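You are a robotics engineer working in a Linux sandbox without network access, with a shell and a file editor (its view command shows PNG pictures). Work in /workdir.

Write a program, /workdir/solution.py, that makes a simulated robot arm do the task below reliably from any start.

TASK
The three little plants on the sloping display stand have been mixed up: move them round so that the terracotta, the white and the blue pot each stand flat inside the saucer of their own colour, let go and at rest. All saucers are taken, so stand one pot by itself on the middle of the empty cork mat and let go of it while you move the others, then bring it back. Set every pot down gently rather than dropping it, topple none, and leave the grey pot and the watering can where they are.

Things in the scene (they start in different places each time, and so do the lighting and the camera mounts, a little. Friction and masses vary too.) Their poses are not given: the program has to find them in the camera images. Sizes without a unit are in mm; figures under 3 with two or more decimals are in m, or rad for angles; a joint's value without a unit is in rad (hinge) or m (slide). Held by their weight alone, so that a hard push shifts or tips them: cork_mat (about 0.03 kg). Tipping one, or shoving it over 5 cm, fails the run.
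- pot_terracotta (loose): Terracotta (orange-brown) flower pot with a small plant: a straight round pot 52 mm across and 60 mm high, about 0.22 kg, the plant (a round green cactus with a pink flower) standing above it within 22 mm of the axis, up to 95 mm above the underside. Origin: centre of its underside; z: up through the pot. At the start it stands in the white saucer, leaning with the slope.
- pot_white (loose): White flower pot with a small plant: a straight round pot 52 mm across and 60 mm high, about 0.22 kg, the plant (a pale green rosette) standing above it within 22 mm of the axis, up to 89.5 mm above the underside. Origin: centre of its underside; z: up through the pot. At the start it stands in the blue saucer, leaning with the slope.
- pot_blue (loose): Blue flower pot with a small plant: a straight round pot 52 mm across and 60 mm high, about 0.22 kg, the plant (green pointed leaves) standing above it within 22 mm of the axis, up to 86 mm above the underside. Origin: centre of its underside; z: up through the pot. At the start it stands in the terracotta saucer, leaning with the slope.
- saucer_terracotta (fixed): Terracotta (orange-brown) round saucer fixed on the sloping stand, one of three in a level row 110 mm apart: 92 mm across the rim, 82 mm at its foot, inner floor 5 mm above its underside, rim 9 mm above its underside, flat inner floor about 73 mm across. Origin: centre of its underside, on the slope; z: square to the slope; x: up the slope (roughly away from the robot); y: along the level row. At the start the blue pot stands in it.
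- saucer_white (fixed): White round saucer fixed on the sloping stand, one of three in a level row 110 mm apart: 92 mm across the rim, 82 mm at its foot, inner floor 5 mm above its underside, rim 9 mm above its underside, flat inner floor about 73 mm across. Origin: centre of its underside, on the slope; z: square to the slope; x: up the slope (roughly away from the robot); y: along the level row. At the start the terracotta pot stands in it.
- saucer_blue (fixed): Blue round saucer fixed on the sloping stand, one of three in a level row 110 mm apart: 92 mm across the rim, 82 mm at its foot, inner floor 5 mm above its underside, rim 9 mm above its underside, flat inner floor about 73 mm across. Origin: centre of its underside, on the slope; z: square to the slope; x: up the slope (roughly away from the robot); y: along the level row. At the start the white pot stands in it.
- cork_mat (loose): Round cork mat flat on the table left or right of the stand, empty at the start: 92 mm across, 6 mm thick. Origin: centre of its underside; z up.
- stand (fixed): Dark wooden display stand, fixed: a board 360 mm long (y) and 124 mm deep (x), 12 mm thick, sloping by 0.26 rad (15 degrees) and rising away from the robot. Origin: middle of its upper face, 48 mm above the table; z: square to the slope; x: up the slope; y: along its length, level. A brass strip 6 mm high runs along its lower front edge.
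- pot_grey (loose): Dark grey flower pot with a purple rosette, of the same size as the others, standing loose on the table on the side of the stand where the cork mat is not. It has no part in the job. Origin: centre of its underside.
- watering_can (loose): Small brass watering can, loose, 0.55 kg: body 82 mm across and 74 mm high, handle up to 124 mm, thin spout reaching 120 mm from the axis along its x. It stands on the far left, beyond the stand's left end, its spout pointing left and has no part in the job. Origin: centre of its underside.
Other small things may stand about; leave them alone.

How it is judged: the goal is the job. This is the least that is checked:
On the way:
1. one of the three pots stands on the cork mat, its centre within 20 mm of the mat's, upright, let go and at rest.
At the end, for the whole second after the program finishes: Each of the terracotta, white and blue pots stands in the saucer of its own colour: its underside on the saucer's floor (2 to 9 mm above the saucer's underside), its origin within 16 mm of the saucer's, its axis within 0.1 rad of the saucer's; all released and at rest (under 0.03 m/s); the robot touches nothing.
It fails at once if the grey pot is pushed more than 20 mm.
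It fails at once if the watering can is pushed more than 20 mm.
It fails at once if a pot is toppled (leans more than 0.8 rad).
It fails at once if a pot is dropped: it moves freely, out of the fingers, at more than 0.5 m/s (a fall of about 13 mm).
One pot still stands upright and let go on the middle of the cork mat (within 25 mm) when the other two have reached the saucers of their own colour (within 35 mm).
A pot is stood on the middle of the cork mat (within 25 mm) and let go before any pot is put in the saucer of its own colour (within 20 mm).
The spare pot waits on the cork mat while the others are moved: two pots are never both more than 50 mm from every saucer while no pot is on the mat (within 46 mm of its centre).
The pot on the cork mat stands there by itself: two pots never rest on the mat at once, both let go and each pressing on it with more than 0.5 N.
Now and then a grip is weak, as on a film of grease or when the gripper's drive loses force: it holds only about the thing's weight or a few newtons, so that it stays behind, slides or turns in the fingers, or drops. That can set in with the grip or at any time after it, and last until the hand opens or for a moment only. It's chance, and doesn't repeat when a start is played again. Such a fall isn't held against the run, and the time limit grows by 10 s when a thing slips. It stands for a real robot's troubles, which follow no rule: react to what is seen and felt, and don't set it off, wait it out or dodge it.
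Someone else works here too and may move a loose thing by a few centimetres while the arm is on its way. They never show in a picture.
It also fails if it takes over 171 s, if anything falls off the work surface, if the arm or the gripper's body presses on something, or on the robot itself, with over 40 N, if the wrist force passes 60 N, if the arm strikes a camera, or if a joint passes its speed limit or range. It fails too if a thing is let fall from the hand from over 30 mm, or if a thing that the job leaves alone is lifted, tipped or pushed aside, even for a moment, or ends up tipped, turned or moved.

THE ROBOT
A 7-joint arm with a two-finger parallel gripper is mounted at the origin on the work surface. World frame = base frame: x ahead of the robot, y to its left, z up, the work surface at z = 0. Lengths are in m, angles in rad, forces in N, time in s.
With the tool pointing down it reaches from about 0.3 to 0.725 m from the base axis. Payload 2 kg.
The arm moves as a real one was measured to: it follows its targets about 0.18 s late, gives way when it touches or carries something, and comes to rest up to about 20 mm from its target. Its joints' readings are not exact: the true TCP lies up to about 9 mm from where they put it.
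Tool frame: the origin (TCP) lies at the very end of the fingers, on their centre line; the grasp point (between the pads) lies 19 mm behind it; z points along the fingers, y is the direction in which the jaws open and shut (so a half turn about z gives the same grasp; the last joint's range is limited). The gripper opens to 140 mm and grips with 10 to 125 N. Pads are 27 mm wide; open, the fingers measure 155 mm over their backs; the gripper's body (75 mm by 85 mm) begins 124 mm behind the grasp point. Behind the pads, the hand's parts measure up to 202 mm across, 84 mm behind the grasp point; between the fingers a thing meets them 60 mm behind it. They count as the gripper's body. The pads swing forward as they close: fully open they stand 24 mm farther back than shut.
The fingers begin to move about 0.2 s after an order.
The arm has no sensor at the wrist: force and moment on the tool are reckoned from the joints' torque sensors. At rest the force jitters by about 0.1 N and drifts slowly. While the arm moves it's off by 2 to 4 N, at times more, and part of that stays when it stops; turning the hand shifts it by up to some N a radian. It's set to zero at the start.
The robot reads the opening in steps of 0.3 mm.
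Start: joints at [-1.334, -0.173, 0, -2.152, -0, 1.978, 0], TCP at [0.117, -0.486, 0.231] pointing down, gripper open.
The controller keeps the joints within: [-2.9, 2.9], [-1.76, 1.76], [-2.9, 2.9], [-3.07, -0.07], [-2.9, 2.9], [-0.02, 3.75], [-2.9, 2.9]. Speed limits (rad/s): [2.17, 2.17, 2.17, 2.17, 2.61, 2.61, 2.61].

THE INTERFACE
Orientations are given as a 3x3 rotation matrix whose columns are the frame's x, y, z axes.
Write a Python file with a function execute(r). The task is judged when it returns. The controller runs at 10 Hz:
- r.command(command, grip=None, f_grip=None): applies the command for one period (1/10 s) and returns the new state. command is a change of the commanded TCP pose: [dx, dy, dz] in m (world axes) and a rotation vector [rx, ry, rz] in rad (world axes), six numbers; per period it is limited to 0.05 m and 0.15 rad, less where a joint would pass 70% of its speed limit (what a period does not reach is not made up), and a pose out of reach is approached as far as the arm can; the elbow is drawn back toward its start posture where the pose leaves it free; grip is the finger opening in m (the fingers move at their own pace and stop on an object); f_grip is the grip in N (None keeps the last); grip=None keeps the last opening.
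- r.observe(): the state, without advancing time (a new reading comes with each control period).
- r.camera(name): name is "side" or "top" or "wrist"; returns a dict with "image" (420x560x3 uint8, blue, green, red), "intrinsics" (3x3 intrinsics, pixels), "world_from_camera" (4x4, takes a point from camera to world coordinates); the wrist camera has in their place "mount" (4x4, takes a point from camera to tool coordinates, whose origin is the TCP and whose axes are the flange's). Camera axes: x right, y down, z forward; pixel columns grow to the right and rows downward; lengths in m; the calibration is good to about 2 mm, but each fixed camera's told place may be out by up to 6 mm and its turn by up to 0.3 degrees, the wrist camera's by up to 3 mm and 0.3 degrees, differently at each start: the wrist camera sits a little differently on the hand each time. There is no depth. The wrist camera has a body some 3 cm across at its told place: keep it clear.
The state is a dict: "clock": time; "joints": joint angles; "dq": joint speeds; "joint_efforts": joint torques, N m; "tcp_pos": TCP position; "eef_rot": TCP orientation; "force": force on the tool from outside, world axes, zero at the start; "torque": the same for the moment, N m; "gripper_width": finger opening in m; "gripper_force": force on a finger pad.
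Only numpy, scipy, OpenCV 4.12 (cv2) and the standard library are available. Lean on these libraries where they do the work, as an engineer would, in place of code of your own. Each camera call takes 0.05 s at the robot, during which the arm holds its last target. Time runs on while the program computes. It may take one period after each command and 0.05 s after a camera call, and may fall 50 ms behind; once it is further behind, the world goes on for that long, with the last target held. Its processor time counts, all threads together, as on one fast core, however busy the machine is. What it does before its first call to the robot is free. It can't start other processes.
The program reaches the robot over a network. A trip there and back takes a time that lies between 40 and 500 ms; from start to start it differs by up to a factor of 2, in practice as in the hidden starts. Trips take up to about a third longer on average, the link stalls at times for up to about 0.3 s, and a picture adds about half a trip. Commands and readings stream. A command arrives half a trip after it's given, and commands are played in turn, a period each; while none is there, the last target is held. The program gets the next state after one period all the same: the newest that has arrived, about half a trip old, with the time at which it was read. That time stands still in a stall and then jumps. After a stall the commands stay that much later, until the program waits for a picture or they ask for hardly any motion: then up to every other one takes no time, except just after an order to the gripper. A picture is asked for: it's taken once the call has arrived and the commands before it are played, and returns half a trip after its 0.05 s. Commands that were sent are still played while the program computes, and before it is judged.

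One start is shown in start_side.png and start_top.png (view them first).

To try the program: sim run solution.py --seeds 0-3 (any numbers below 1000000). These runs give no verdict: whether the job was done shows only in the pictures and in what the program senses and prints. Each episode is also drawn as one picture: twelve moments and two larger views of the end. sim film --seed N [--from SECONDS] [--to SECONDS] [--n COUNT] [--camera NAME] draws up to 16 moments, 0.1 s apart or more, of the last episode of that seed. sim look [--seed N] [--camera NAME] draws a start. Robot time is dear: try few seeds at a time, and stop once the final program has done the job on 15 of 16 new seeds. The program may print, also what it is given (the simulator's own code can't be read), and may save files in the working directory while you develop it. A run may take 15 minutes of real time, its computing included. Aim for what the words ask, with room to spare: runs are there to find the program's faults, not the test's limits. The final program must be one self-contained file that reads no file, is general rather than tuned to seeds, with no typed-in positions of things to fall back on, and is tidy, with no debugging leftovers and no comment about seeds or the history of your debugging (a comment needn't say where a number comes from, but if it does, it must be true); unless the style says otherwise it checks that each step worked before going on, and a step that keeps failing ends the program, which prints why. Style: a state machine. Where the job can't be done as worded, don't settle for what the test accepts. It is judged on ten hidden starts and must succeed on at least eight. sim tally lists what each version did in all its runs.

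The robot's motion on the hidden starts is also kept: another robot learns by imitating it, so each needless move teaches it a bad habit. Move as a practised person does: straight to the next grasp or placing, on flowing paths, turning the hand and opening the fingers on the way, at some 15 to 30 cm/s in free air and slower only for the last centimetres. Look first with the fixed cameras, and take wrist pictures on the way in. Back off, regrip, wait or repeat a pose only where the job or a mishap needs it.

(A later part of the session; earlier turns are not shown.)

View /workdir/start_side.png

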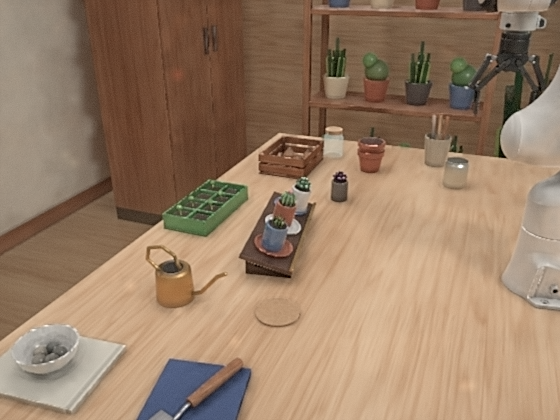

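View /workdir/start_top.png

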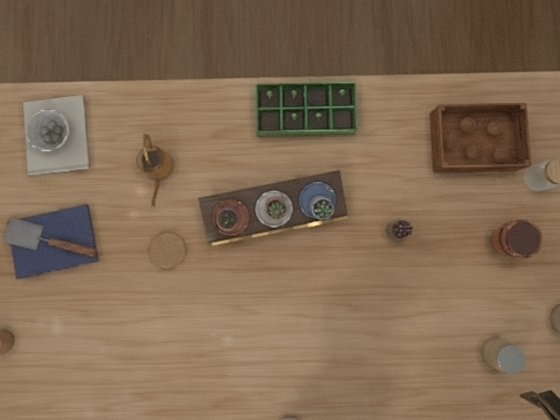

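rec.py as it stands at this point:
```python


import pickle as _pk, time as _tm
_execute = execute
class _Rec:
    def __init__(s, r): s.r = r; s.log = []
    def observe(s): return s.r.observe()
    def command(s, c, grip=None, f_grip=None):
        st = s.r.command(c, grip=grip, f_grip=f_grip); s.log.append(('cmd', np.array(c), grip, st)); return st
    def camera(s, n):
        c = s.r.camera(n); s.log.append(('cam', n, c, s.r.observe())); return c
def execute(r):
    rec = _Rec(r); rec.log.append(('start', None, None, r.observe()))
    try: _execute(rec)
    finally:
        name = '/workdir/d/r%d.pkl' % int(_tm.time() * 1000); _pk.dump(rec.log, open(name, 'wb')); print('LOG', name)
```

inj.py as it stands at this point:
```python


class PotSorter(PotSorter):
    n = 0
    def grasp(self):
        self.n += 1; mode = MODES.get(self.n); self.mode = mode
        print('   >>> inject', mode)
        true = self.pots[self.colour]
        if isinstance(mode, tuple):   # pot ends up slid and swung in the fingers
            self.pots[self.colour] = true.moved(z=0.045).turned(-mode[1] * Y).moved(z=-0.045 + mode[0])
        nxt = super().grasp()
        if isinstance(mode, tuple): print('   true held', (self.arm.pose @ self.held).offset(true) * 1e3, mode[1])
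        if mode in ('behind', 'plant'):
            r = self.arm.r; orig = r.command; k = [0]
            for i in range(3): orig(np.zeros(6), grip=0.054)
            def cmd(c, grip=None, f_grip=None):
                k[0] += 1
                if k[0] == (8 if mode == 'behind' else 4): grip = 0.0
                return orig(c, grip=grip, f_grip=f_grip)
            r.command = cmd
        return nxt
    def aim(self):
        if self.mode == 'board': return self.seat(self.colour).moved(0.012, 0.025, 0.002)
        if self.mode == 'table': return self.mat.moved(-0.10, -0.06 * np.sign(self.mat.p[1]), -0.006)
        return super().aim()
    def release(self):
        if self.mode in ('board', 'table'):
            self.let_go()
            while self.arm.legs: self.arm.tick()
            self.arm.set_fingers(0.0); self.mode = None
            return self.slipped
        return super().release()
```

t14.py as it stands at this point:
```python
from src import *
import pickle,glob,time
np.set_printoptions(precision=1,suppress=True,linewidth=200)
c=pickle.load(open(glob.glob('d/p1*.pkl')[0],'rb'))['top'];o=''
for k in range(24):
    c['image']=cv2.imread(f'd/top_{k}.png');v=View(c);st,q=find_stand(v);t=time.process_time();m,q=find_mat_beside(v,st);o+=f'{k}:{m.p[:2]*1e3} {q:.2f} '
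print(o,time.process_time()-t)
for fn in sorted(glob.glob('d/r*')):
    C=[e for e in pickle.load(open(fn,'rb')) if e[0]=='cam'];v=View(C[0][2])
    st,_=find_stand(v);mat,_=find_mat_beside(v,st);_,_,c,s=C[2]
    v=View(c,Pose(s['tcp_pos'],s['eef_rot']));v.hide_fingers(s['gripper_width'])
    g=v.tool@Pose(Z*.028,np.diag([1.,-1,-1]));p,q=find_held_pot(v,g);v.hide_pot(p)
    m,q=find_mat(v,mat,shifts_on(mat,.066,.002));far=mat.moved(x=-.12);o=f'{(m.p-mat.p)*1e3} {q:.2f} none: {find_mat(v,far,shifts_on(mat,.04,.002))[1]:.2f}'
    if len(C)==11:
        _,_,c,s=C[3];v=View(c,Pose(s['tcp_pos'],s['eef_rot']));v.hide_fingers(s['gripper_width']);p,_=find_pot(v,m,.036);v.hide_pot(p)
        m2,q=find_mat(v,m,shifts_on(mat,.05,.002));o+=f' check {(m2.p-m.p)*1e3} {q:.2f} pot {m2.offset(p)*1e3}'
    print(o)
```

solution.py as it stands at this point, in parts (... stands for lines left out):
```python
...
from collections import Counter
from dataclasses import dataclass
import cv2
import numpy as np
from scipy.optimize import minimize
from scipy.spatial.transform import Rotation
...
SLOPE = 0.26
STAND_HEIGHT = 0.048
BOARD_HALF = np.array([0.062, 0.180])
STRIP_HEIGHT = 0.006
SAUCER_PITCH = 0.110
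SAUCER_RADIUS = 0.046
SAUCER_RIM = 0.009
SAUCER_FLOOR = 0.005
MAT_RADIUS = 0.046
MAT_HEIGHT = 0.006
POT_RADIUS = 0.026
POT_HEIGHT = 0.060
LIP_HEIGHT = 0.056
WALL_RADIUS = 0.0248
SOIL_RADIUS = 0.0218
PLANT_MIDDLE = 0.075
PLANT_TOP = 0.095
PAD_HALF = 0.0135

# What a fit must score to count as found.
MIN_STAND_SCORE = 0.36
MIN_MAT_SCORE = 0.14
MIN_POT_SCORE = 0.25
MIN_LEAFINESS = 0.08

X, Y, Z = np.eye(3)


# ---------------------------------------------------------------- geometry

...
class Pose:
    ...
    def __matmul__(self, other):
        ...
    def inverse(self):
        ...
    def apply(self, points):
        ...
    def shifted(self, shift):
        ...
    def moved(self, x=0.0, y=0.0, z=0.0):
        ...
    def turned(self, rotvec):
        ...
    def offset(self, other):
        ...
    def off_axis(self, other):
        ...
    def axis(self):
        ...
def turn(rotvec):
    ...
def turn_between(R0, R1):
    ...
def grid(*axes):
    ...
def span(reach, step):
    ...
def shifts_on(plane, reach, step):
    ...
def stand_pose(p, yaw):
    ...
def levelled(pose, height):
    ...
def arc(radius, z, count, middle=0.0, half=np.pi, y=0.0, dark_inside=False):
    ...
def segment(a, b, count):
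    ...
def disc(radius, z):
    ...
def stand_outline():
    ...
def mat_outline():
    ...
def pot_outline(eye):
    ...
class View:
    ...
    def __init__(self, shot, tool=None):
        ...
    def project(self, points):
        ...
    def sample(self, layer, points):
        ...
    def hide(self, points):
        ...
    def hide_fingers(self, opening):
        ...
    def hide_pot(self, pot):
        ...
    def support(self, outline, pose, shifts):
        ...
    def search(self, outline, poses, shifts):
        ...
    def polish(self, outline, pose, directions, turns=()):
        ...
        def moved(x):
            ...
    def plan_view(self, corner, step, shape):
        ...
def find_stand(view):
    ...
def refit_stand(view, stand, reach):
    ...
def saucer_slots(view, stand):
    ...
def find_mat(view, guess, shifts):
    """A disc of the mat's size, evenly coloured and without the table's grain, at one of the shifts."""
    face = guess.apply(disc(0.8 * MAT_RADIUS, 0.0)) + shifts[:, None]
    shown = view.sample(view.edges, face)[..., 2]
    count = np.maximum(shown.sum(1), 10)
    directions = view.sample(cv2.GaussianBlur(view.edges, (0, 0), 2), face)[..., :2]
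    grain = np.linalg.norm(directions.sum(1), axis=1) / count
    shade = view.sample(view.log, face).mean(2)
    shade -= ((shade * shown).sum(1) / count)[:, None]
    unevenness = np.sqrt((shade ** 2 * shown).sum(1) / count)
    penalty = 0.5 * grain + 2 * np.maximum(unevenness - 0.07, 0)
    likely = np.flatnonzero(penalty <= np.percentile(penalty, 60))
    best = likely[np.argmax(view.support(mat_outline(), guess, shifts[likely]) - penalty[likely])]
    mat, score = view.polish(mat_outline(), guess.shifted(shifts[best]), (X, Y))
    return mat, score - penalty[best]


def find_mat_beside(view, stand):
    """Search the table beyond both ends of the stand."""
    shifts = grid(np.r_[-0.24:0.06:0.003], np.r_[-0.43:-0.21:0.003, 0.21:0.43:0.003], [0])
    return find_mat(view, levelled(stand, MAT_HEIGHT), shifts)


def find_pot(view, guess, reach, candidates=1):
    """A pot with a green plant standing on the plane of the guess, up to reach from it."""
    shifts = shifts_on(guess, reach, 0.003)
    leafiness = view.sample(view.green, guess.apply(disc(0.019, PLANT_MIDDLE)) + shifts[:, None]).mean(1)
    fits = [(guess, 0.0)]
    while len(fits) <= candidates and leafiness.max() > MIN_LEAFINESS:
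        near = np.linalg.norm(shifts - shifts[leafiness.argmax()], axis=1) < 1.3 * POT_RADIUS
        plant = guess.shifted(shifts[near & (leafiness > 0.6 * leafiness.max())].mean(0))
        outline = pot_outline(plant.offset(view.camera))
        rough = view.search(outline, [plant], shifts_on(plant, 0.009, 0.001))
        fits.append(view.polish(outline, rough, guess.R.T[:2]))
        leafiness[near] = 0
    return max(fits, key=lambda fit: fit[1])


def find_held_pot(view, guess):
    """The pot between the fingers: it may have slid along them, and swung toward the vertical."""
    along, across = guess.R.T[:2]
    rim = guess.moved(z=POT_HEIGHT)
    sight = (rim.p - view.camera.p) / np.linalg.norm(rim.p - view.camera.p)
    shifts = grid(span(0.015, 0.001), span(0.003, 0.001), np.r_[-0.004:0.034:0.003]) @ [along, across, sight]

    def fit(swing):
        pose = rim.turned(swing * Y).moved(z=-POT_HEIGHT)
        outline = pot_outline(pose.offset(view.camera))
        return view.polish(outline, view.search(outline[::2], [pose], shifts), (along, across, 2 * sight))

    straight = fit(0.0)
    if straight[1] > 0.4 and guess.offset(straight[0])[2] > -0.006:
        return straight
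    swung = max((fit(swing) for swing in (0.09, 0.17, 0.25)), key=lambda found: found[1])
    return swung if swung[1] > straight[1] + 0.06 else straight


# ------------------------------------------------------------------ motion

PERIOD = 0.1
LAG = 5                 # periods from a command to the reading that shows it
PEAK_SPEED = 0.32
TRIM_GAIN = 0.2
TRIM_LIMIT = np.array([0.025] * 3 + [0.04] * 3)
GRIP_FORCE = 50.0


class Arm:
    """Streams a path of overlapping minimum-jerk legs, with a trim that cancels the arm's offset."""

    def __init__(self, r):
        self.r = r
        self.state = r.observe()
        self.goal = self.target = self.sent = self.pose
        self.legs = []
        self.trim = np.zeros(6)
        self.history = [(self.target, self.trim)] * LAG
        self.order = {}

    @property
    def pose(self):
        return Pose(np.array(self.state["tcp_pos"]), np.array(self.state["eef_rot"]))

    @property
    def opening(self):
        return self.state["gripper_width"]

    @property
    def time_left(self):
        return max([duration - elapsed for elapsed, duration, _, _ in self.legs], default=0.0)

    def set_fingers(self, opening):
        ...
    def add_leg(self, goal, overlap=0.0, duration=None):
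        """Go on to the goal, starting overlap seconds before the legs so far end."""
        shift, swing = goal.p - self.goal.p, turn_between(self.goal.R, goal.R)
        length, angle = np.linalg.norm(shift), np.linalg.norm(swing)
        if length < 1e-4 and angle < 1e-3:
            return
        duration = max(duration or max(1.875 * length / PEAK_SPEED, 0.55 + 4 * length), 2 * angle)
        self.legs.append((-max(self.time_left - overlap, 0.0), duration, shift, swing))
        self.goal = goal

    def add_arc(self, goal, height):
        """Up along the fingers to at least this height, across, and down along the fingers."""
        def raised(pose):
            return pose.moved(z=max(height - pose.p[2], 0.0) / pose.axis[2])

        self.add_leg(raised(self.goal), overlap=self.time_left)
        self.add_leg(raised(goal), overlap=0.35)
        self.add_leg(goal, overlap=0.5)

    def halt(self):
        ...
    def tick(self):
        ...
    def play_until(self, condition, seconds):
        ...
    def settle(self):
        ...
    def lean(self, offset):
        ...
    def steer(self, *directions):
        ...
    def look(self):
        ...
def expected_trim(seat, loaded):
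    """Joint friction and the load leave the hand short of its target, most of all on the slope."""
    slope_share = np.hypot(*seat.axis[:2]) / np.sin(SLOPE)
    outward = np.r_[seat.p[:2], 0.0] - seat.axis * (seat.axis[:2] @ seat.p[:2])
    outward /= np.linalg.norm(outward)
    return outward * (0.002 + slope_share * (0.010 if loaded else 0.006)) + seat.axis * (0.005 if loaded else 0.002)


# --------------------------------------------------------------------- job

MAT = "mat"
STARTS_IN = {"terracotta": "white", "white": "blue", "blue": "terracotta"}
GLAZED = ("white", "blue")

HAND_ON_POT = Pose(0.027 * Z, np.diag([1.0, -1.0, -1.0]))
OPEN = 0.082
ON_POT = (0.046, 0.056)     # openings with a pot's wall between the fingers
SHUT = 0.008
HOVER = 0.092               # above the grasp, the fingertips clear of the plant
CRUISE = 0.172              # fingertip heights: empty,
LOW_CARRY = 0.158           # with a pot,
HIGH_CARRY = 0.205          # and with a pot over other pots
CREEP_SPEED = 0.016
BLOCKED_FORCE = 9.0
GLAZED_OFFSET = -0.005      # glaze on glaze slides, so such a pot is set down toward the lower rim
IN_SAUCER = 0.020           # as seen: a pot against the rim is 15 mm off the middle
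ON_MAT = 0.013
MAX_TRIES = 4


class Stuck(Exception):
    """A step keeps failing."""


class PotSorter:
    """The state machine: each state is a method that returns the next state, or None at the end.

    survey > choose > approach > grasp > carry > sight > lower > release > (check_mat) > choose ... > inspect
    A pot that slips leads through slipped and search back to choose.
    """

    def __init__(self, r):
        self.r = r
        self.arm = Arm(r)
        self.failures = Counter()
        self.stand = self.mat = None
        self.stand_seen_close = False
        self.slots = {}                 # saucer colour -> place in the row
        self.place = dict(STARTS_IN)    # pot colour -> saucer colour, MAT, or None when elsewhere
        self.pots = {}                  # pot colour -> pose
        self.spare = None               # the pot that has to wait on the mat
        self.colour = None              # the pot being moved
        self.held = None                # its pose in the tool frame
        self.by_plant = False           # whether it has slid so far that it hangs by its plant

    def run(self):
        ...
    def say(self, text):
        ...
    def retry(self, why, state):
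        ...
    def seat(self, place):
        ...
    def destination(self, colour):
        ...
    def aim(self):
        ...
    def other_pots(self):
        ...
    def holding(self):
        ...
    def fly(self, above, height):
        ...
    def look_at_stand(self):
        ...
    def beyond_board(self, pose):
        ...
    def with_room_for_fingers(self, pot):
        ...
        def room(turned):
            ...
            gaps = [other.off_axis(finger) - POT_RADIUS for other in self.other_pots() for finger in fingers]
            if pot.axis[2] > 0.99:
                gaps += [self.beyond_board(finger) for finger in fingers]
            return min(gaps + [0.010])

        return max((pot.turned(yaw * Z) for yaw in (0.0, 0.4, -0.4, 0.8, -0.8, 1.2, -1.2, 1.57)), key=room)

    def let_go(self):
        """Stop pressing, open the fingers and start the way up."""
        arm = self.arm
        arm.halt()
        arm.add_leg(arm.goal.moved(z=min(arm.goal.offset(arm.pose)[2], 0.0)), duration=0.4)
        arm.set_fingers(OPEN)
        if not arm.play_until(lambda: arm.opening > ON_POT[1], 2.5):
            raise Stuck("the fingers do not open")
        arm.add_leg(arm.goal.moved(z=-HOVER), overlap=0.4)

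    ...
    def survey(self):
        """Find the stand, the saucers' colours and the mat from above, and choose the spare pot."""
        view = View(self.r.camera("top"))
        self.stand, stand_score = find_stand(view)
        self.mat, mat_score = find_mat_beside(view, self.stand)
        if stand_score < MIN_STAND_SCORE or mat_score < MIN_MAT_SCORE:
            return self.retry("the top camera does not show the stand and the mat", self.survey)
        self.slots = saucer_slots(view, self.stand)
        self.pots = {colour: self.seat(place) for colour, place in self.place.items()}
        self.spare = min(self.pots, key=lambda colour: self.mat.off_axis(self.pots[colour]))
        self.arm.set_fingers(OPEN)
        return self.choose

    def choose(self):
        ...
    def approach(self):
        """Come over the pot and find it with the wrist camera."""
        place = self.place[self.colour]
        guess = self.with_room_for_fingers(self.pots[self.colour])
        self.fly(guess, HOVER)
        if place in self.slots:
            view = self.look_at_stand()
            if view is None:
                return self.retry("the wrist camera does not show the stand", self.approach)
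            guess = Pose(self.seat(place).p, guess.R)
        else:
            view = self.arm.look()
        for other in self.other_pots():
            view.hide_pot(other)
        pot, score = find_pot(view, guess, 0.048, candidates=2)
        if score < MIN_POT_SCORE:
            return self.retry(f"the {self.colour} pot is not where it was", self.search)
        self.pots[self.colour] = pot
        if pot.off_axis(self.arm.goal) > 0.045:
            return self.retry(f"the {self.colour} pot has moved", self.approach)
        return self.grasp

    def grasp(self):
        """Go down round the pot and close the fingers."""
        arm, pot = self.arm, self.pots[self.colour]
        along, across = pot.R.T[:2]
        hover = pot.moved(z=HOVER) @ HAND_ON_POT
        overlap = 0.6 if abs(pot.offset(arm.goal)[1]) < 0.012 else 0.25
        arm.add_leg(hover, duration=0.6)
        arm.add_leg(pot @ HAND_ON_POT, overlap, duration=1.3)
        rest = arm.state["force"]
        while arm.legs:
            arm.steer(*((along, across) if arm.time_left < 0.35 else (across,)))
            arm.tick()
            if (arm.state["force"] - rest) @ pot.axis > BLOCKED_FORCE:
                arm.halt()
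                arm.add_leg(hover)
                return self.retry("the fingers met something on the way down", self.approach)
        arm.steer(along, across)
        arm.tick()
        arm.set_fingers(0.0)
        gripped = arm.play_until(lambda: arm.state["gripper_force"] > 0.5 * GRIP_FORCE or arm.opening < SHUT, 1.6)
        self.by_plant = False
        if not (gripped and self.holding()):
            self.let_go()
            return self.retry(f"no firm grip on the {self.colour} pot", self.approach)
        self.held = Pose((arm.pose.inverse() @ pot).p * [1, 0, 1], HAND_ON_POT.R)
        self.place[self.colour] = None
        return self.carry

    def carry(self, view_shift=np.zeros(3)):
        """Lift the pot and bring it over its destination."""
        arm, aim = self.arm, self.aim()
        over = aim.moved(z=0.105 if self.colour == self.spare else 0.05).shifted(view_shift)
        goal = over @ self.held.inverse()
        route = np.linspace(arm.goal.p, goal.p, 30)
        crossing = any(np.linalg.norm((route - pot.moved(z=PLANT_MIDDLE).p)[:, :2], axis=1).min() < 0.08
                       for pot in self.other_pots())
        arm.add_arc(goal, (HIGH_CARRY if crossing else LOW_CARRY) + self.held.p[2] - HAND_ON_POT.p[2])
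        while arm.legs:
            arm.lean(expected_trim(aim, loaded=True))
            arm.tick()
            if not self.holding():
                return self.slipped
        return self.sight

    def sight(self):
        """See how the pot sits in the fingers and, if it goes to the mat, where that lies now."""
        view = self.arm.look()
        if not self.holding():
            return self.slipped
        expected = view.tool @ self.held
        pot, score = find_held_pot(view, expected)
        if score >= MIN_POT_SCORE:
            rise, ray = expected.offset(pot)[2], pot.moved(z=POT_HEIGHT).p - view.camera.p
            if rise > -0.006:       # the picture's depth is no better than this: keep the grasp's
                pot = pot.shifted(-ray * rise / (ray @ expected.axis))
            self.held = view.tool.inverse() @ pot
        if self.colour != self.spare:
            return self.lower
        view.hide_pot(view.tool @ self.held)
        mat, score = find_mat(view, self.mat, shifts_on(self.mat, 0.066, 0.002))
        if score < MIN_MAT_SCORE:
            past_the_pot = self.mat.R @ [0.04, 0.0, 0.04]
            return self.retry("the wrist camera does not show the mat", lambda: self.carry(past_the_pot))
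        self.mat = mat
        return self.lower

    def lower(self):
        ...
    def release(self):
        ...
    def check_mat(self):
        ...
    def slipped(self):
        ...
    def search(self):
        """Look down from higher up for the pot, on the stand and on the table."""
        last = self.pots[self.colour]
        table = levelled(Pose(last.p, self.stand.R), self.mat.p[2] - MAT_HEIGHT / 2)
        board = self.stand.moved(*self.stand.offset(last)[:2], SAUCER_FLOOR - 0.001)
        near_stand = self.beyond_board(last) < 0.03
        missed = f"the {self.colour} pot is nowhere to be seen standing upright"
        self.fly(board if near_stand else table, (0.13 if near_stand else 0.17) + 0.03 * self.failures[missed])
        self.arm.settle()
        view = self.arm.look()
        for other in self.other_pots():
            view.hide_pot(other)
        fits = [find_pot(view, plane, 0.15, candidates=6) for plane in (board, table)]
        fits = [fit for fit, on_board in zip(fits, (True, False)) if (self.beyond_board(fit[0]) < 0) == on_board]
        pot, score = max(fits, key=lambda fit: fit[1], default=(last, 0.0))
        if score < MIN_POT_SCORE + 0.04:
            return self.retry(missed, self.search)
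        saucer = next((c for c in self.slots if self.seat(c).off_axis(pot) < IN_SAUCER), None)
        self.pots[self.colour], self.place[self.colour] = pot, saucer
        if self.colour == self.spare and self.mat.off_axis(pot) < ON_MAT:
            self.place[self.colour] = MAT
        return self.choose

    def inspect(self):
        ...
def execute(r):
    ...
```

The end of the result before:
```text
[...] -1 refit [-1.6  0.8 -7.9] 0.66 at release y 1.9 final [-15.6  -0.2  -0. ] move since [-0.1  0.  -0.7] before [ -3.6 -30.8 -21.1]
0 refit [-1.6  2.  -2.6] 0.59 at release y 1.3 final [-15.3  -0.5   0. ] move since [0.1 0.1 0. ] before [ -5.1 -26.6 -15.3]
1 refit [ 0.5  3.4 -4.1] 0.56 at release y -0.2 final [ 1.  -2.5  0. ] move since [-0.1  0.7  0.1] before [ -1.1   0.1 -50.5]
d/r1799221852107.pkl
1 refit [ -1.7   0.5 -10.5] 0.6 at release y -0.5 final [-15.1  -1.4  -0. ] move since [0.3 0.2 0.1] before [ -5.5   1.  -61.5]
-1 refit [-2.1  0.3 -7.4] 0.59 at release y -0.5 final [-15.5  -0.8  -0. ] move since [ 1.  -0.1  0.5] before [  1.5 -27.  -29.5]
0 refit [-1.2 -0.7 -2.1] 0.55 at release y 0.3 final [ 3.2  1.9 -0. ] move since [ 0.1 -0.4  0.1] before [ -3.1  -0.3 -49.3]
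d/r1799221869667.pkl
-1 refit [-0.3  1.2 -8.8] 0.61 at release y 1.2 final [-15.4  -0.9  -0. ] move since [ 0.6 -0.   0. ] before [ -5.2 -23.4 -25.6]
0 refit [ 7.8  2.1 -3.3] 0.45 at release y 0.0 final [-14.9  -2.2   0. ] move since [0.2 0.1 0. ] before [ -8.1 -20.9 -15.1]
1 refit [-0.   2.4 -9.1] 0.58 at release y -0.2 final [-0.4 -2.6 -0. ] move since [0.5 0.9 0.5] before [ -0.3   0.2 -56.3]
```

```bash
cd /workdir; python3 - <<'E'
s=open('src.py').read()
def rep(a,b):
    global s
    assert s.count(a)==1,a
    s=s.replace(a,b)
def block(start,end,new):
    global s
    i=s.index(start);j=s.index(end,i) if end else len(s);s=s[:i]+new+s[j:]
rep("MIN_POT_SCORE = 0.25\n","MIN_POT_SCORE = 0.22\nMIN_STRAY_SCORE = 0.29\n")
rep("MIN_POT_SCORE + 0.04","MIN_STRAY_SCORE")
rep("MAX_TRIES = 4","MAX_TRIES = 5")
rep("reach, candidates=1)","reach, candidates=3)")
rep("0.048, candidates=2)","0.048)")
rep("candidates=6","candidates=25")
rep('''    @property
    def time_left(self):''','''    @property
    def grip_is_firm(self):
        return self.state["gripper_force"] > 0.5 * GRIP_FORCE

    @property
    def time_left(self):''')
block("    survey > choose >",'    """\n\n    def __init__','''    survey > choose > approach > descend > grasp > carry > sight > lower > release > choose ... > inspect
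    The pot on the mat also passes check_mat. A weak grip leads to regrip, a lost pot to slipped and search.
''')
rep('''        return self.grasp

    def grasp(self):
        """Go down round the pot and close the fingers."""''','''        return self.descend

    def descend(self):
        """Go down until the open fingers stand round the pot."""''')
block("        arm.set_fingers(0.0)\n","    def carry(",'''        return self.grasp

    def grasp(self):
        arm, pot = self.arm, self.pots[self.colour]
        self.grasp_pose, self.by_plant = arm.goal, False
        arm.set_fingers(0.0)
        arm.play_until(lambda: arm.grip_is_firm or arm.opening < SHUT, 1.6)
        print('        grasp', pot.offset(arm.pose) * 1e3, arm.opening, arm.state['gripper_force'])  #DEV
        if not self.holding():
            self.let_go()
            return self.retry(f"the fingers did not close on the {self.colour} pot", self.approach)
        if not arm.grip_is_firm:
            return self.regrip
        self.held = Pose((arm.pose.inverse() @ pot).p * [1, 0, 1], HAND_ON_POT.R)
        self.place[self.colour] = None
        return self.carry

    def regrip(self):
        """The grip is weak while the pot is still at its seat: put it back and take hold afresh."""
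        arm = self.arm
        arm.halt()
        arm.add_leg(self.grasp_pose, duration=0.3)
        arm.play_until(lambda: False, (LAG + 1) * PERIOD if arm.legs else 0.0)
        arm.play_until(lambda: self.grasp_pose.offset(arm.pose)[2] > -0.005, 0.6)
        self.open_fingers()
        return self.retry(f"the grip on the {self.colour} pot is weak", self.grasp)

''')
rep("        arm.play_until(lambda: False, (LAG + 1) * PERIOD if arm.legs else 0.0)\n","        if arm.legs:\n            for _ in range(LAG + 1):\n                arm.tick()\n")
rep('''            if not self.holding():
                return self.slipped
        return self.sight''','''            if not self.holding():
                return self.slipped
            if not arm.grip_is_firm and self.just_lifting:
                return self.regrip
        return self.sight''')
rep('''        arm.set_fingers(OPEN)
        if not arm.play_until(lambda: arm.opening > ON_POT[1], 2.5):
            raise Stuck("the fingers do not open")
''','''        self.open_fingers()
''')
rep('''    def let_go(self):''','''    def open_fingers(self):
        self.arm.set_fingers(OPEN)
        if not self.arm.play_until(lambda: self.arm.opening > ON_POT[1], 2.5):
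            raise Stuck("the fingers do not open")

    def let_go(self):''')
rep("            if not arm.grip_is_firm and self.just_lifting:","            if not arm.grip_is_firm and np.linalg.norm(arm.target.p - self.grasp_pose.p) < REGRIP_LIFT:")
rep("CREEP_SPEED =","REGRIP_LIFT = 0.023         # up to here the fingers stay on the wall of a pot that does not follow\nCREEP_SPEED =")
rep("        self.held = None                # its pose in the tool frame\n","        self.grasp_pose = None          # where the hand took it\n        self.held = None                # its pose in the tool frame\n")
rep('''        if self.colour != self.spare:
            return self.lower
        view.hide_pot(view.tool @ self.held)
''','''        view.hide_pot(view.tool @ self.held)
        if self.colour != self.spare:
            stand, score = refit_stand(view, self.stand, 0.012)
            print('        stand', self.stand.offset(stand) * 1e3, round(score, 2))  #DEV
            if score >= MIN_STAND_SCORE:    # the hand is still sinking, so only the sideways error counts
                self.stand = self.stand.moved(y=np.clip(self.stand.offset(stand)[1], -0.004, 0.004))
            return self.lower
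''')
rep('"""See how the pot sits in the fingers and, if it goes to the mat, where that lies now."""','"""See how the pot sits in the fingers, and where its saucer or the mat lies."""')
open('src.py','w').write(s)
E
cat > inj2.py <<'E'


class PotSorter(PotSorter):
    n = 0
    def grasp(self):
        nxt = super().grasp()
        self.n += 1; mode = MODES.get(self.n)
        if mode:
            print('   >>> inject', mode)
            r = self.arm.r; orig = r.command; k = [0]; on = [True]
            def cmd(c, grip=None, f_grip=None):
                k[0] += 1
                if grip: on[0] = False
                if mode == 'air' and k[0] == 1: grip = 0.055
                if mode == 'air' and k[0] == 5: grip = 0.0
                s = dict(orig(c, grip=grip, f_grip=f_grip))
                if mode == 'weak' and on[0] and k[0] >= 3: s['gripper_force'] = 6.0
                if mode == 'air' and k[0] < 14: s['gripper_force'] = 50.0
                return s
            r.command = cmd
        return nxt
E
(cat src.py; echo "MODES={1:'weak',3:'weak',5:'air'}"; cat inj2.py rec.py) > devA.py; sim run devA.py --seeds 16-16
```

```text
seed 16: ran (64.0 s, 1.02 s of it while the program computed)
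  peaks (forces smoothed over 0.04 s; joint_speed as a share of its limit): {'wrist_N': 10.47, 'joint_speed': 0.32}; upsets: ['cork_mat was moved 20 mm at 6.3 s']
  printed:
            top [591.8  -8.6  48. ] 0.57 [ 501.7 -336.     6. ] 0.35
      0.0 s  taking the white pot to the mat
            stand [ 9.7 -1.4  6.7] 0.7
            pot [-15.2  -1.1  -0. ] 0.43
            grasp [ 0.8 -0.6 27.8] 0.049248 50.797548941045534
       >>> inject weak
      9.1 s  the grip on the white pot is weak
            grasp [ 0.2 -1.9 28.5] 0.049248 50.057208346843254
            held [-0.3 -0.5  0.8] 0.0 0.49
            mat [14.  -2.1  0. ] 0.32
            contact [ 4.7 -3.2 -0.5] -12 [ 0.5 -0.3 -0.3 -0.3  0.8  4.9  6.5]
            check [ 4.6 -3.5  0. ] 0.46 [-1.7  1.3  0. ] 0.24
     17.1 s  it stands on the mat, 8 mm off the middle
     17.1 s  taking the blue pot to its saucer
            stand [1.8 2.4 0.4] 0.65
            pot [-14.6   6.3   0. ] 0.41
            grasp [ 0.1 -0.3 27.9] 0.049248 50.9691313529666
       >>> inject weak
     24.4 s  the grip on the blue pot is weak
            grasp [ 1.8 -4.3 27.9] 0.049248 50.2250043595501
            held [ 1.  -0.9 -1.1] 0.0 0.59
            stand [-0.   1.2 -4.6] 0.58
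            contact [1.3 0.5 0.9] -10 [-0.5  0.1  0.5  0.6 -0.1  0.9  3.2]
     30.8 s  taking the terracotta pot to its saucer
            stand [ 1.4 -0.  -0.4] 0.68
            pot [-15.4  -2.3   0. ] 0.41
            grasp [ 4.1 -1.2 27.7] 0.049248 50.06859326873382
       >>> inject air
     36.4 s  the terracotta pot slipped out of the fingers
            search [(array([587.1, -11.5,  55. ]), np.float64(0.38), np.float64(-0.048)), (array([584.8,  -8.9,   9.7]), np.float64(0.23), np.float64(-0.045))]
     38.7 s  taking the terracotta pot to its saucer
            stand [ 0.3 -1.8  2.4] 0.48
            pot [-15.8  -1.4   0. ] 0.34
            grasp [ 0.6  1.3 28. ] 0.049248 50.52977255829319
            held [ 1.7 -0.5 -0.5] 0.0 0.44
            stand [ 3.4  1.9 -5. ] 0.69
            contact [ 2.   0.2 -0.2] -10 [-1.  -0.3  0.4  0.3  0.8  4.1  5.8]
     47.6 s  taking the white pot to its saucer
            pot [1.  0.5 0. ] 0.45
            grasp [-0.1  0.6 27.2] 0.049248 50.25881166232921
            held [-0.2 -0.4  0.4] 0.0 0.42
            stand [ 0.9 -1.4 -3.6] 0.57
            contact [ 1.6 -0.3  0.4] -12 [ 0.1 -0.1  0.1  0.1 -0.2  1.7  3.4]
            stand [ 0.9 -0.5  2.1] 0.65
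            final terracotta [0.6 0.9 0. ] 0.31
            final white [-15.1  -0.8  -0. ] 0.41
            final blue [-15.7   0.2  -0. ] 0.44
     62.5 s  all pots stand in their own saucers; off the middle: terracotta 1 mm, white 15 mm, blue 16 mm
    LOG /workdir/d/r1799222166305.pkl
seed 16 drawn, picture: /workdir/pics/film_20_16.png
1 run
```

```bash
cd /workdir; grep -v '#DEV' src.py > solution.py; python3 - <<'E'
import pickle,numpy as np,cv2
log=pickle.load(open('d/r1799221784592.pkl','rb'))
t=np.array([e[3]['clock'] for e in log]);P=np.array([e[3]['tcp_pos'] for e in log]);w=np.array([e[3]['gripper_width'] for e in log])
k=np.r_[True,np.diff(t)>0];t,P,w=t[k],P[k],w[k];v=np.linalg.norm(np.diff(P,axis=0),axis=1)/np.diff(t)
im=np.full((900,1600,3),255,np.uint8)
for y in(0,.1,.2,.3):cv2.line(im,(0,int(400-y*1000)),(1600,int(400-y*1000)),(200,200,200))
cv2.polylines(im,[np.c_[t[1:]*32,400-v*1000].astype(np.int32)],0,(0,0,0));cv2.polylines(im,[np.c_[t*32,400-w*1000].astype(np.int32)],0,(0,150,0))
for e in log:
    if e[0]=='cam':cv2.circle(im,(int(e[3]['clock']*32),410),4,(0,0,255),-1)
for i in range(len(P)-1):cv2.line(im,(int(1100+P[i,1]*2000),int(900-P[i,2]*1900)),(int(1100+P[i+1,1]*2000),int(900-P[i+1,2]*1900)),(255,0,0) if w[i]>.06 else (0,0,255))
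cv2.imwrite('d/m.png',im)
E
sim run solution.py --seeds 100-107 | tee d/f1.txt
```

View /workdir/d/m.png

```text
seed 100: ran (51.93 s, 1.28 s of it while the program computed)
  peaks (forces smoothed over 0.04 s; joint_speed as a share of its limit): {'wrist_N': 10.99, 'joint_speed': 0.24}
  printed:
      0.0 s  taking the white pot to the mat
     16.4 s  it stands on the mat, 3 mm off the middle
     16.4 s  taking the blue pot to its saucer
     26.2 s  taking the terracotta pot to its saucer
     35.8 s  taking the white pot to its saucer
     50.4 s  all pots stand in their own saucers; off the middle: terracotta 5 mm, white 15 mm, blue 16 mm
seed 101: ran (48.35 s, 1.15 s of it while the program computed)
  peaks (forces smoothed over 0.04 s; joint_speed as a share of its limit): {'wrist_N': 8.41, 'joint_speed': 0.26}
  printed:
      0.0 s  taking the terracotta pot to the mat
     14.2 s  it stands on the mat, 3 mm off the middle
     14.2 s  taking the white pot to its saucer
     24.9 s  taking the blue pot to its saucer
     33.5 s  taking the terracotta pot to its saucer
     46.9 s  all pots stand in their own saucers; off the middle: terracotta 1 mm, white 15 mm, blue 15 mm
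seed 102: ran (52.31 s, 1.32 s of it while the program computed)
  peaks (forces smoothed over 0.04 s; joint_speed as a share of its limit): {'wrist_N': 11.7, 'joint_speed': 0.37}; upsets: ['cork_mat was moved 26 mm at 6.9 s']
  printed:
      0.0 s  taking the white pot to the mat
     16.2 s  it stands on the mat, 3 mm off the middle
     16.2 s  taking the blue pot to its saucer
     26.1 s  taking the terracotta pot to its saucer
     35.9 s  taking the white pot to its saucer
     50.8 s  all pots stand in their own saucers; off the middle: terracotta 1 mm, white 15 mm, blue 15 mm
seed 103: ran (49.84 s, 1.04 s of it while the program computed)
  peaks (forces smoothed over 0.04 s; joint_speed as a share of its limit): {'wrist_N': 10.82, 'joint_speed': 0.27}; upsets: ['cork_mat was moved 18 mm at 3.0 s']
  printed:
      0.0 s  taking the terracotta pot to the mat
     15.1 s  it stands on the mat, 4 mm off the middle
     15.1 s  taking the white pot to its saucer
     25.9 s  taking the blue pot to its saucer
     34.6 s  taking the terracotta pot to its saucer
     48.4 s  all pots stand in their own saucers; off the middle: terracotta 1 mm, white 16 mm, blue 16 mm
seed 104: ran (54.16 s, 0.34 s of it while the program computed)
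  peaks (forces smoothed over 0.04 s; joint_speed as a share of its limit): {'wrist_N': 9.49, 'joint_speed': 0.25}
  printed:
      0.0 s  taking the blue pot to the mat
     10.1 s  the grip on the blue pot is weak
     17.9 s  it stands on the mat, 2 mm off the middle
     17.9 s  taking the terracotta pot to its saucer
     28.9 s  taking the white pot to its saucer
     38.3 s  taking the blue pot to its saucer
     52.6 s  all pots stand in their own saucers; off the middle: terracotta 1 mm, white 15 mm, blue 16 mm
seed 105: ran (53.82 s, 0.55 s of it while the program computed)
  peaks (forces smoothed over 0.04 s; joint_speed as a share of its limit): {'wrist_N': 11.07, 'joint_speed': 0.27}; upsets: ['cork_mat was moved 29 mm at 8.0 s']
  printed:
      0.0 s  taking the terracotta pot to the mat
     16.2 s  it stands on the mat, 6 mm off the middle
     16.2 s  taking the white pot to its saucer
     28.1 s  taking the blue pot to its saucer
     37.6 s  taking the terracotta pot to its saucer
     52.3 s  all pots stand in their own saucers; off the middle: terracotta 5 mm, white 16 mm, blue 16 mm
seed 106: ran (52.11 s, 0.66 s of it while the program computed)
  peaks (forces smoothed over 0.04 s; joint_speed as a share of its limit): {'wrist_N': 9.9, 'joint_speed': 0.26}
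  printed:
      0.0 s  taking the blue pot to the mat
     16.1 s  it stands on the mat, 1 mm off the middle
     16.1 s  taking the terracotta pot to its saucer
     26.1 s  taking the white pot to its saucer
     36.0 s  taking the blue pot to its saucer
     50.7 s  all pots stand in their own saucers; off the middle: terracotta 2 mm, white 15 mm, blue 16 mm
seed 107: ran (52.39 s, 0.93 s of it while the program computed)
  peaks (forces smoothed over 0.04 s; joint_speed as a share of its limit): {'wrist_N': 10.11, 'joint_speed': 0.26}
  printed:
      0.0 s  taking the terracotta pot to the mat
     10.1 s  the wrist camera does not show the mat
     16.3 s  it stands on the mat, 1 mm off the middle
     16.3 s  taking the white pot to its saucer
     26.0 s  taking the blue pot to its saucer
     35.0 s  taking the terracotta pot to its saucer
     41.6 s  the grip on the terracotta pot is weak
     50.9 s  all pots stand in their own saucers; off the middle: terracotta 5 mm, white 15 mm, blue 15 mm
seed 100 drawn, picture: /workdir/pics/film_28_100.png
seed 101 drawn, picture: /workdir/pics/film_28_101.png
seed 102 drawn, picture: /workdir/pics/film_28_102.png
seed 103 drawn, picture: /workdir/pics/film_28_103.png
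seed 104 drawn, picture: /workdir/pics/film_28_104.png
seed 105 drawn, picture: /workdir/pics/film_28_105.png
seed 106 drawn, picture: /workdir/pics/film_28_106.png
seed 107 drawn, picture: /workdir/pics/film_28_107.png
8 run
```

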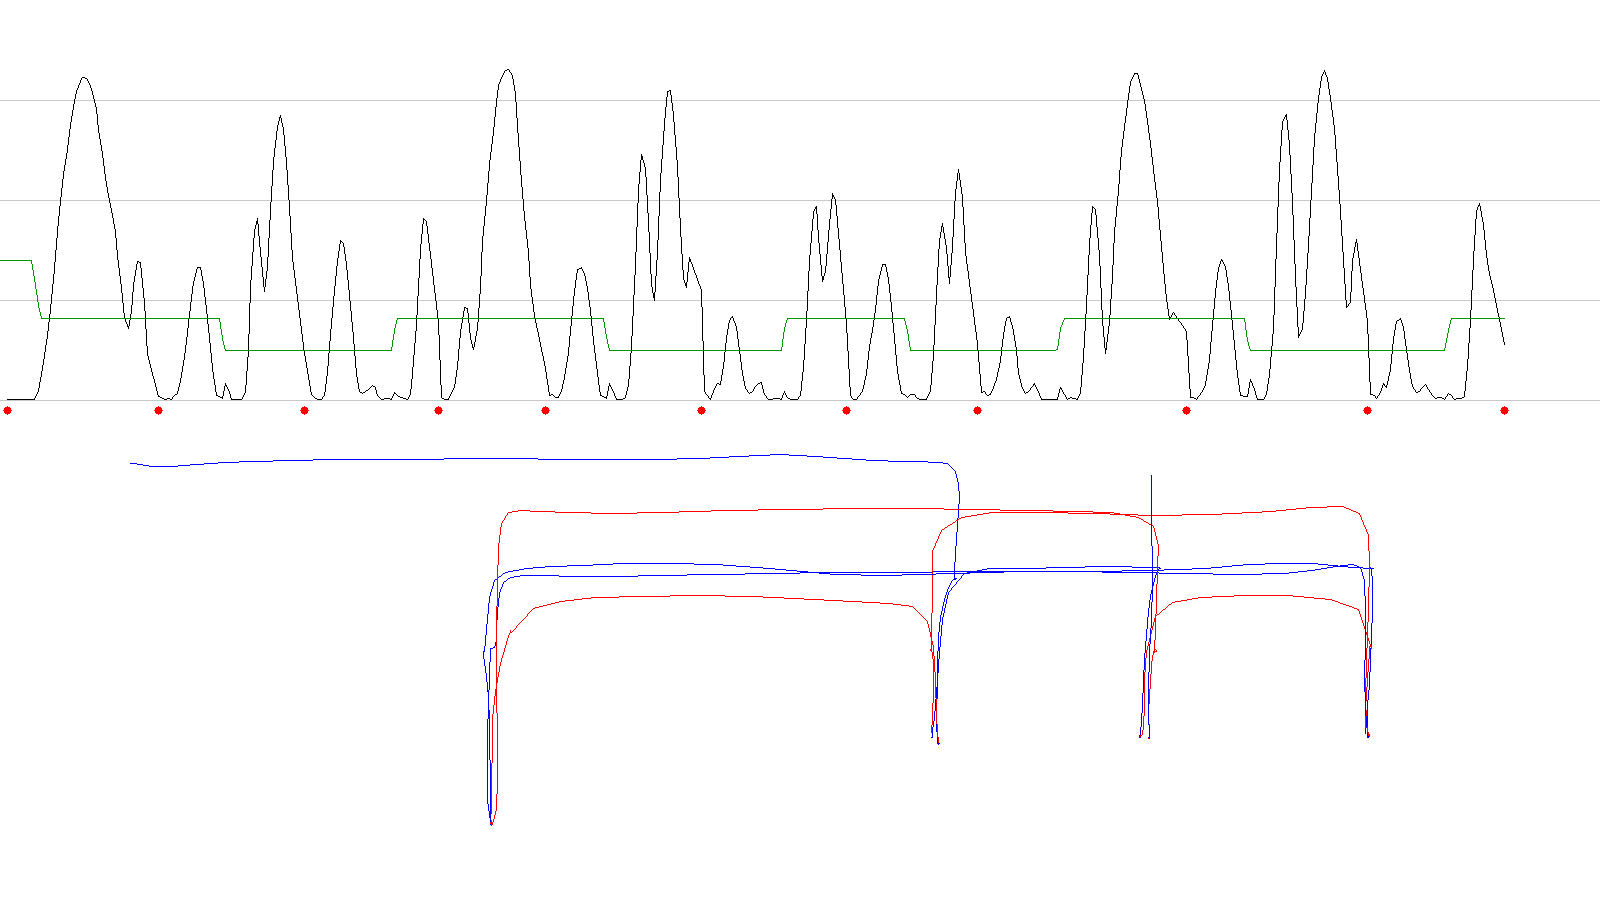

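```bash
cd /workdir; (cat src.py; echo "
PotSorter.lower = lambda self: None
MAX_TRIES = 1"; cat rec.py) > devA.py; sim run devA.py --seeds 107-107; f=$(ls -t d/r*|head -1); cat > t17.py <<E
from src import *
import pickle
C=[e for e in pickle.load(open('$f','rb')) if e[0]=='cam'];v=View(C[0][2]);st,_=find_stand(v);mat,_=find_mat_beside(v,st)
_,_,c,s=C[2];v=View(c,Pose(s['tcp_pos'],s['eef_rot']));v.hide_fingers(s['gripper_width'])
p,q=find_held_pot(v,v.tool@Pose(Z*.028,np.diag([1.,-1,-1])));v.hide_pot(p);mat=mat.moved(z=.005)
m,q=find_mat(v,mat,shifts_on(mat,.066,.002));print(m.p-mat.p,q,v.support(mat_outline(),m,np.zeros((1,3))))
im=cv2.resize((c['image']*(.6+.4*v.edges[...,2:])).astype(np.uint8),None,fx=2,fy=2)
for u in v.project(m.apply(arc(.046,0,20)[:,:3])):cv2.circle(im,tuple(np.round(u*2+.5).astype(int)),2,(0,255,0),-1)
cv2.imwrite('d/m.png',im)
E
python3 t17.py
```

View /workdir/d/m.png

```text
seed 107: ran (11.85 s, 0.98 s of it while the program computed)
  peaks (forces smoothed over 0.04 s; joint_speed as a share of its limit): {'wrist_N': 8.91, 'joint_speed': 0.22}
  printed:
            top [602.5  -7.7  48. ] 0.66 [ 462.9 -313.3    6. ] 0.53
      0.0 s  taking the terracotta pot to the mat
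            stand [3.5 0.4 2. ] 0.68
            pot [-14.7  -1.4   0. ] 0.45
            grasp [ 1.2 -0.6 28. ] 0.049572000000000005 50.40089648810465
            held [0.2 0.7 2.5] 0.0 0.47
            mat [-9.5 -5.1  0. ] 0.12
    Giving up: the wrist camera does not show the mat
    LOG /workdir/d/r1799222532303.pkl
seed 107 drawn, picture: /workdir/pics/film_29_107.png
1 run
[-0.00547704 -0.00305848  0.        ] 0.11358431537377728 [0.13476859]
```

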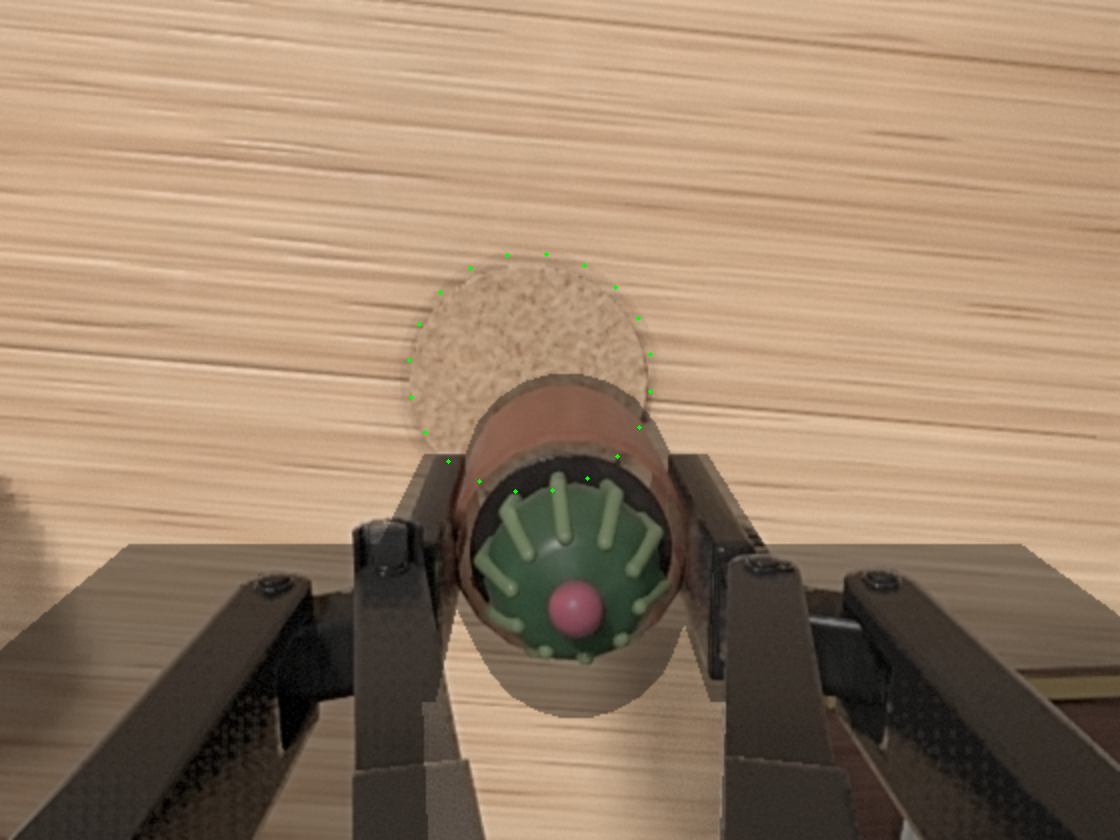

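```bash
cd /workdir; python3 - <<'E'
s=open('src.py').read()
def rep(a,b):
    global s
    assert s.count(a)==1,a
    s=s.replace(a,b)
def block(start,end,new):
    global s
    i=s.index(start);j=s.index(end,i) if end else len(s);s=s[:i]+new+s[j:]
block('    """A disc of the mat','    likely =','''    """An evenly coloured disc of the mat's size that interrupts the table's grain, at one of the shifts."""
    directions = cv2.GaussianBlur(view.edges, (0, 0), 2)

    def grain(points):
        total = view.sample(directions, points).sum(1)
        return np.hypot(total[:, 0], total[:, 1]) / np.maximum(total[:, 2], 12)

    face = guess.apply(disc(0.8 * MAT_RADIUS, 0.0)) + shifts[:, None]
    around = guess.apply(arc(1.25 * MAT_RADIUS, 0.0, 40)[:, :3]) + shifts[:, None]
    shown = view.sample(view.edges, face)[..., 2]
    count = np.maximum(shown.sum(1), 10)
    shade = view.sample(view.log, face).mean(2)
    shade -= ((shade * shown).sum(1) / count)[:, None]
    unevenness = np.sqrt((shade ** 2 * shown).sum(1) / count)
    penalty = 0.6 * grain(face) - 0.3 * grain(around) + 2 * np.maximum(unevenness - 0.07, 0)
''')
rep("np.percentile(penalty, 60)","np.percentile(penalty, 40)")
rep("PEAK_SPEED = 0.32","PEAK_SPEED = 0.29")
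rep('''        shift, swing = goal.p - self.goal.p, turn_between(self.goal.R, goal.R)
        length, angle = np.linalg.norm(shift), np.linalg.norm(swing)
        if length < 1e-4 and angle < 1e-3:
            return
        duration = max(duration or max(1.875 * length / PEAK_SPEED, 0.55 + 4 * length), 2 * angle)
''','''        shift, swing = goal.p - self.goal.p, turn_between(self.goal.R, goal.R)
        length, angle = np.linalg.norm(shift), np.linalg.norm(swing)
        if length < 1e-4 and angle < 1e-3:
            return
        duration = max(duration or travel_time(length), 2 * angle)
''')
rep('''        self.add_leg(raised(goal), overlap=0.35)
        self.add_leg(goal, overlap=0.5)
''','''        across = travel_time(np.linalg.norm(raised(goal).p - self.goal.p))
        self.add_leg(raised(goal), overlap=np.clip(0.25 * across, 0.35, 0.7))
        self.add_leg(goal, overlap=np.clip(0.3 * across, 0.5, 0.8))
''')
rep('''class Arm:''','''def travel_time(length):
    return max(1.875 * length / PEAK_SPEED, 0.55 + 4 * length)


class Arm:''')
rep("arm.add_leg(arm.goal.moved(z=-HOVER), overlap=0.4)","arm.add_leg(arm.goal.moved(z=-max(HOVER, CRUISE - arm.goal.p[2])), overlap=0.4)")
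open('src.py','w').write(s)
E
sed -i 's/if len(C)==11:/if len(C)>=11 and C[3][3]["gripper_width"]>.06:/; s/^    v=View(c,Pose(s\[.tcp_pos.\],s\[.eef_rot.\]));v.hide_fingers(s\[.gripper_width.\])$/&\n    if s["gripper_width"]>.06:continue/' t14.py; OMP_NUM_THREADS=1 python3 t14.py
```

```text
0:[543.9 321.9] 0.45 1:[494.5 288.3] 0.47 2:[507.2 314.8] 0.49 3:[ 497.2 -345.3] 0.66 4:[ 487.1 -310.4] 0.55 5:[537.6 320.4] 0.49 6:[458.8 319.4] 0.47 7:[504.9 304.1] 0.45 8:[502.  313.3] 0.41 9:[ 469.7 -309.6] 0.49 10:[547.1 299.9] 0.50 11:[ 477.  -340.4] 0.68 12:[ 473.9 -284.4] 0.47 13:[ 482.6 -306.8] 0.37 14:[495.1 328.3] 0.45 15:[ 529.5 -330. ] 0.46 16:[ 493.7 -345.7] 0.40 17:[ 527.8 -331.1] 0.40 18:[524.5 283.7] 0.43 19:[488.5 324.8] 0.43 20:[ 479.2 -307.3] 0.45 21:[ 516.5 -302.8] 0.46 22:[ 511.  -328.4] 0.40 23:[ 534.2 -290.1] 0.46  0.29023617500000043
[-11.8  17.5   0. ] 0.37 none: 0.10
[ 2.4 -5.5  0. ] 0.45 none: 0.06
[ 15.2 -11.7   0. ] 0.50 none: 0.04
[ 16.9 -16.9   0. ] 0.38 none: 0.08
[11. -3.  0.] 0.49 none: 0.07 check [-1.9  1.9  0. ] 0.34 pot [-0.1 -2.6  0. ]
[13.2  5.3  0. ] 0.42 none: 0.11 check [-1.6  3.7  0. ] 0.28 pot [ 3.  -3.2  0. ]
[10.5 -2.8  0. ] 0.35 none: 0.05 check [-2.7 -0.1  0. ] 0.34 pot [5.  2.1 0. ]
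[  4.7 -10.6   0. ] 0.36 none: 0.04 check [ 0.1 -0.9  0. ] 0.32 pot [-4.6  0.5  0. ]
[15.9  8.6  0. ] 0.42 none: 0.05 check [-0.7  1.3  0. ] 0.36 pot [4.7 0.3 0. ]
[-30.  -22.3   0. ] 0.46 none: 0.02 check [-1.2  1.3  0. ] 0.33 pot [ 0.2 -3.   0. ]
[ -8.9 -63.9   0. ] 0.26 none: -0.04 check [ 31.9 -47.    0. ] 0.22 pot [-41.9  38.4   0. ]
[ -0.2 -16.2   0. ] 0.39 none: 0.06 check [-1.   3.4  0. ] 0.33 pot [ 2.1 -4.7  0. ]
[  4.8 -16.7   0. ] 0.36 none: 0.07 check [-2.6 -1.6  0. ] 0.24 pot [9.3 4.2 0. ]
[ 10.1 -11.4   0. ] 0.41 none: 0.08 check [-0.3  2.6  0. ] 0.31 pot [ 3.9 -3.4  0. ]
[25.7 -5.   0. ] 0.46 none: 0.09 check [-1.1  1.2  0. ] 0.33 pot [ 4.9 -3.   0. ]
[-5.1 -2.5  0. ] 0.24 none: 0.09
```

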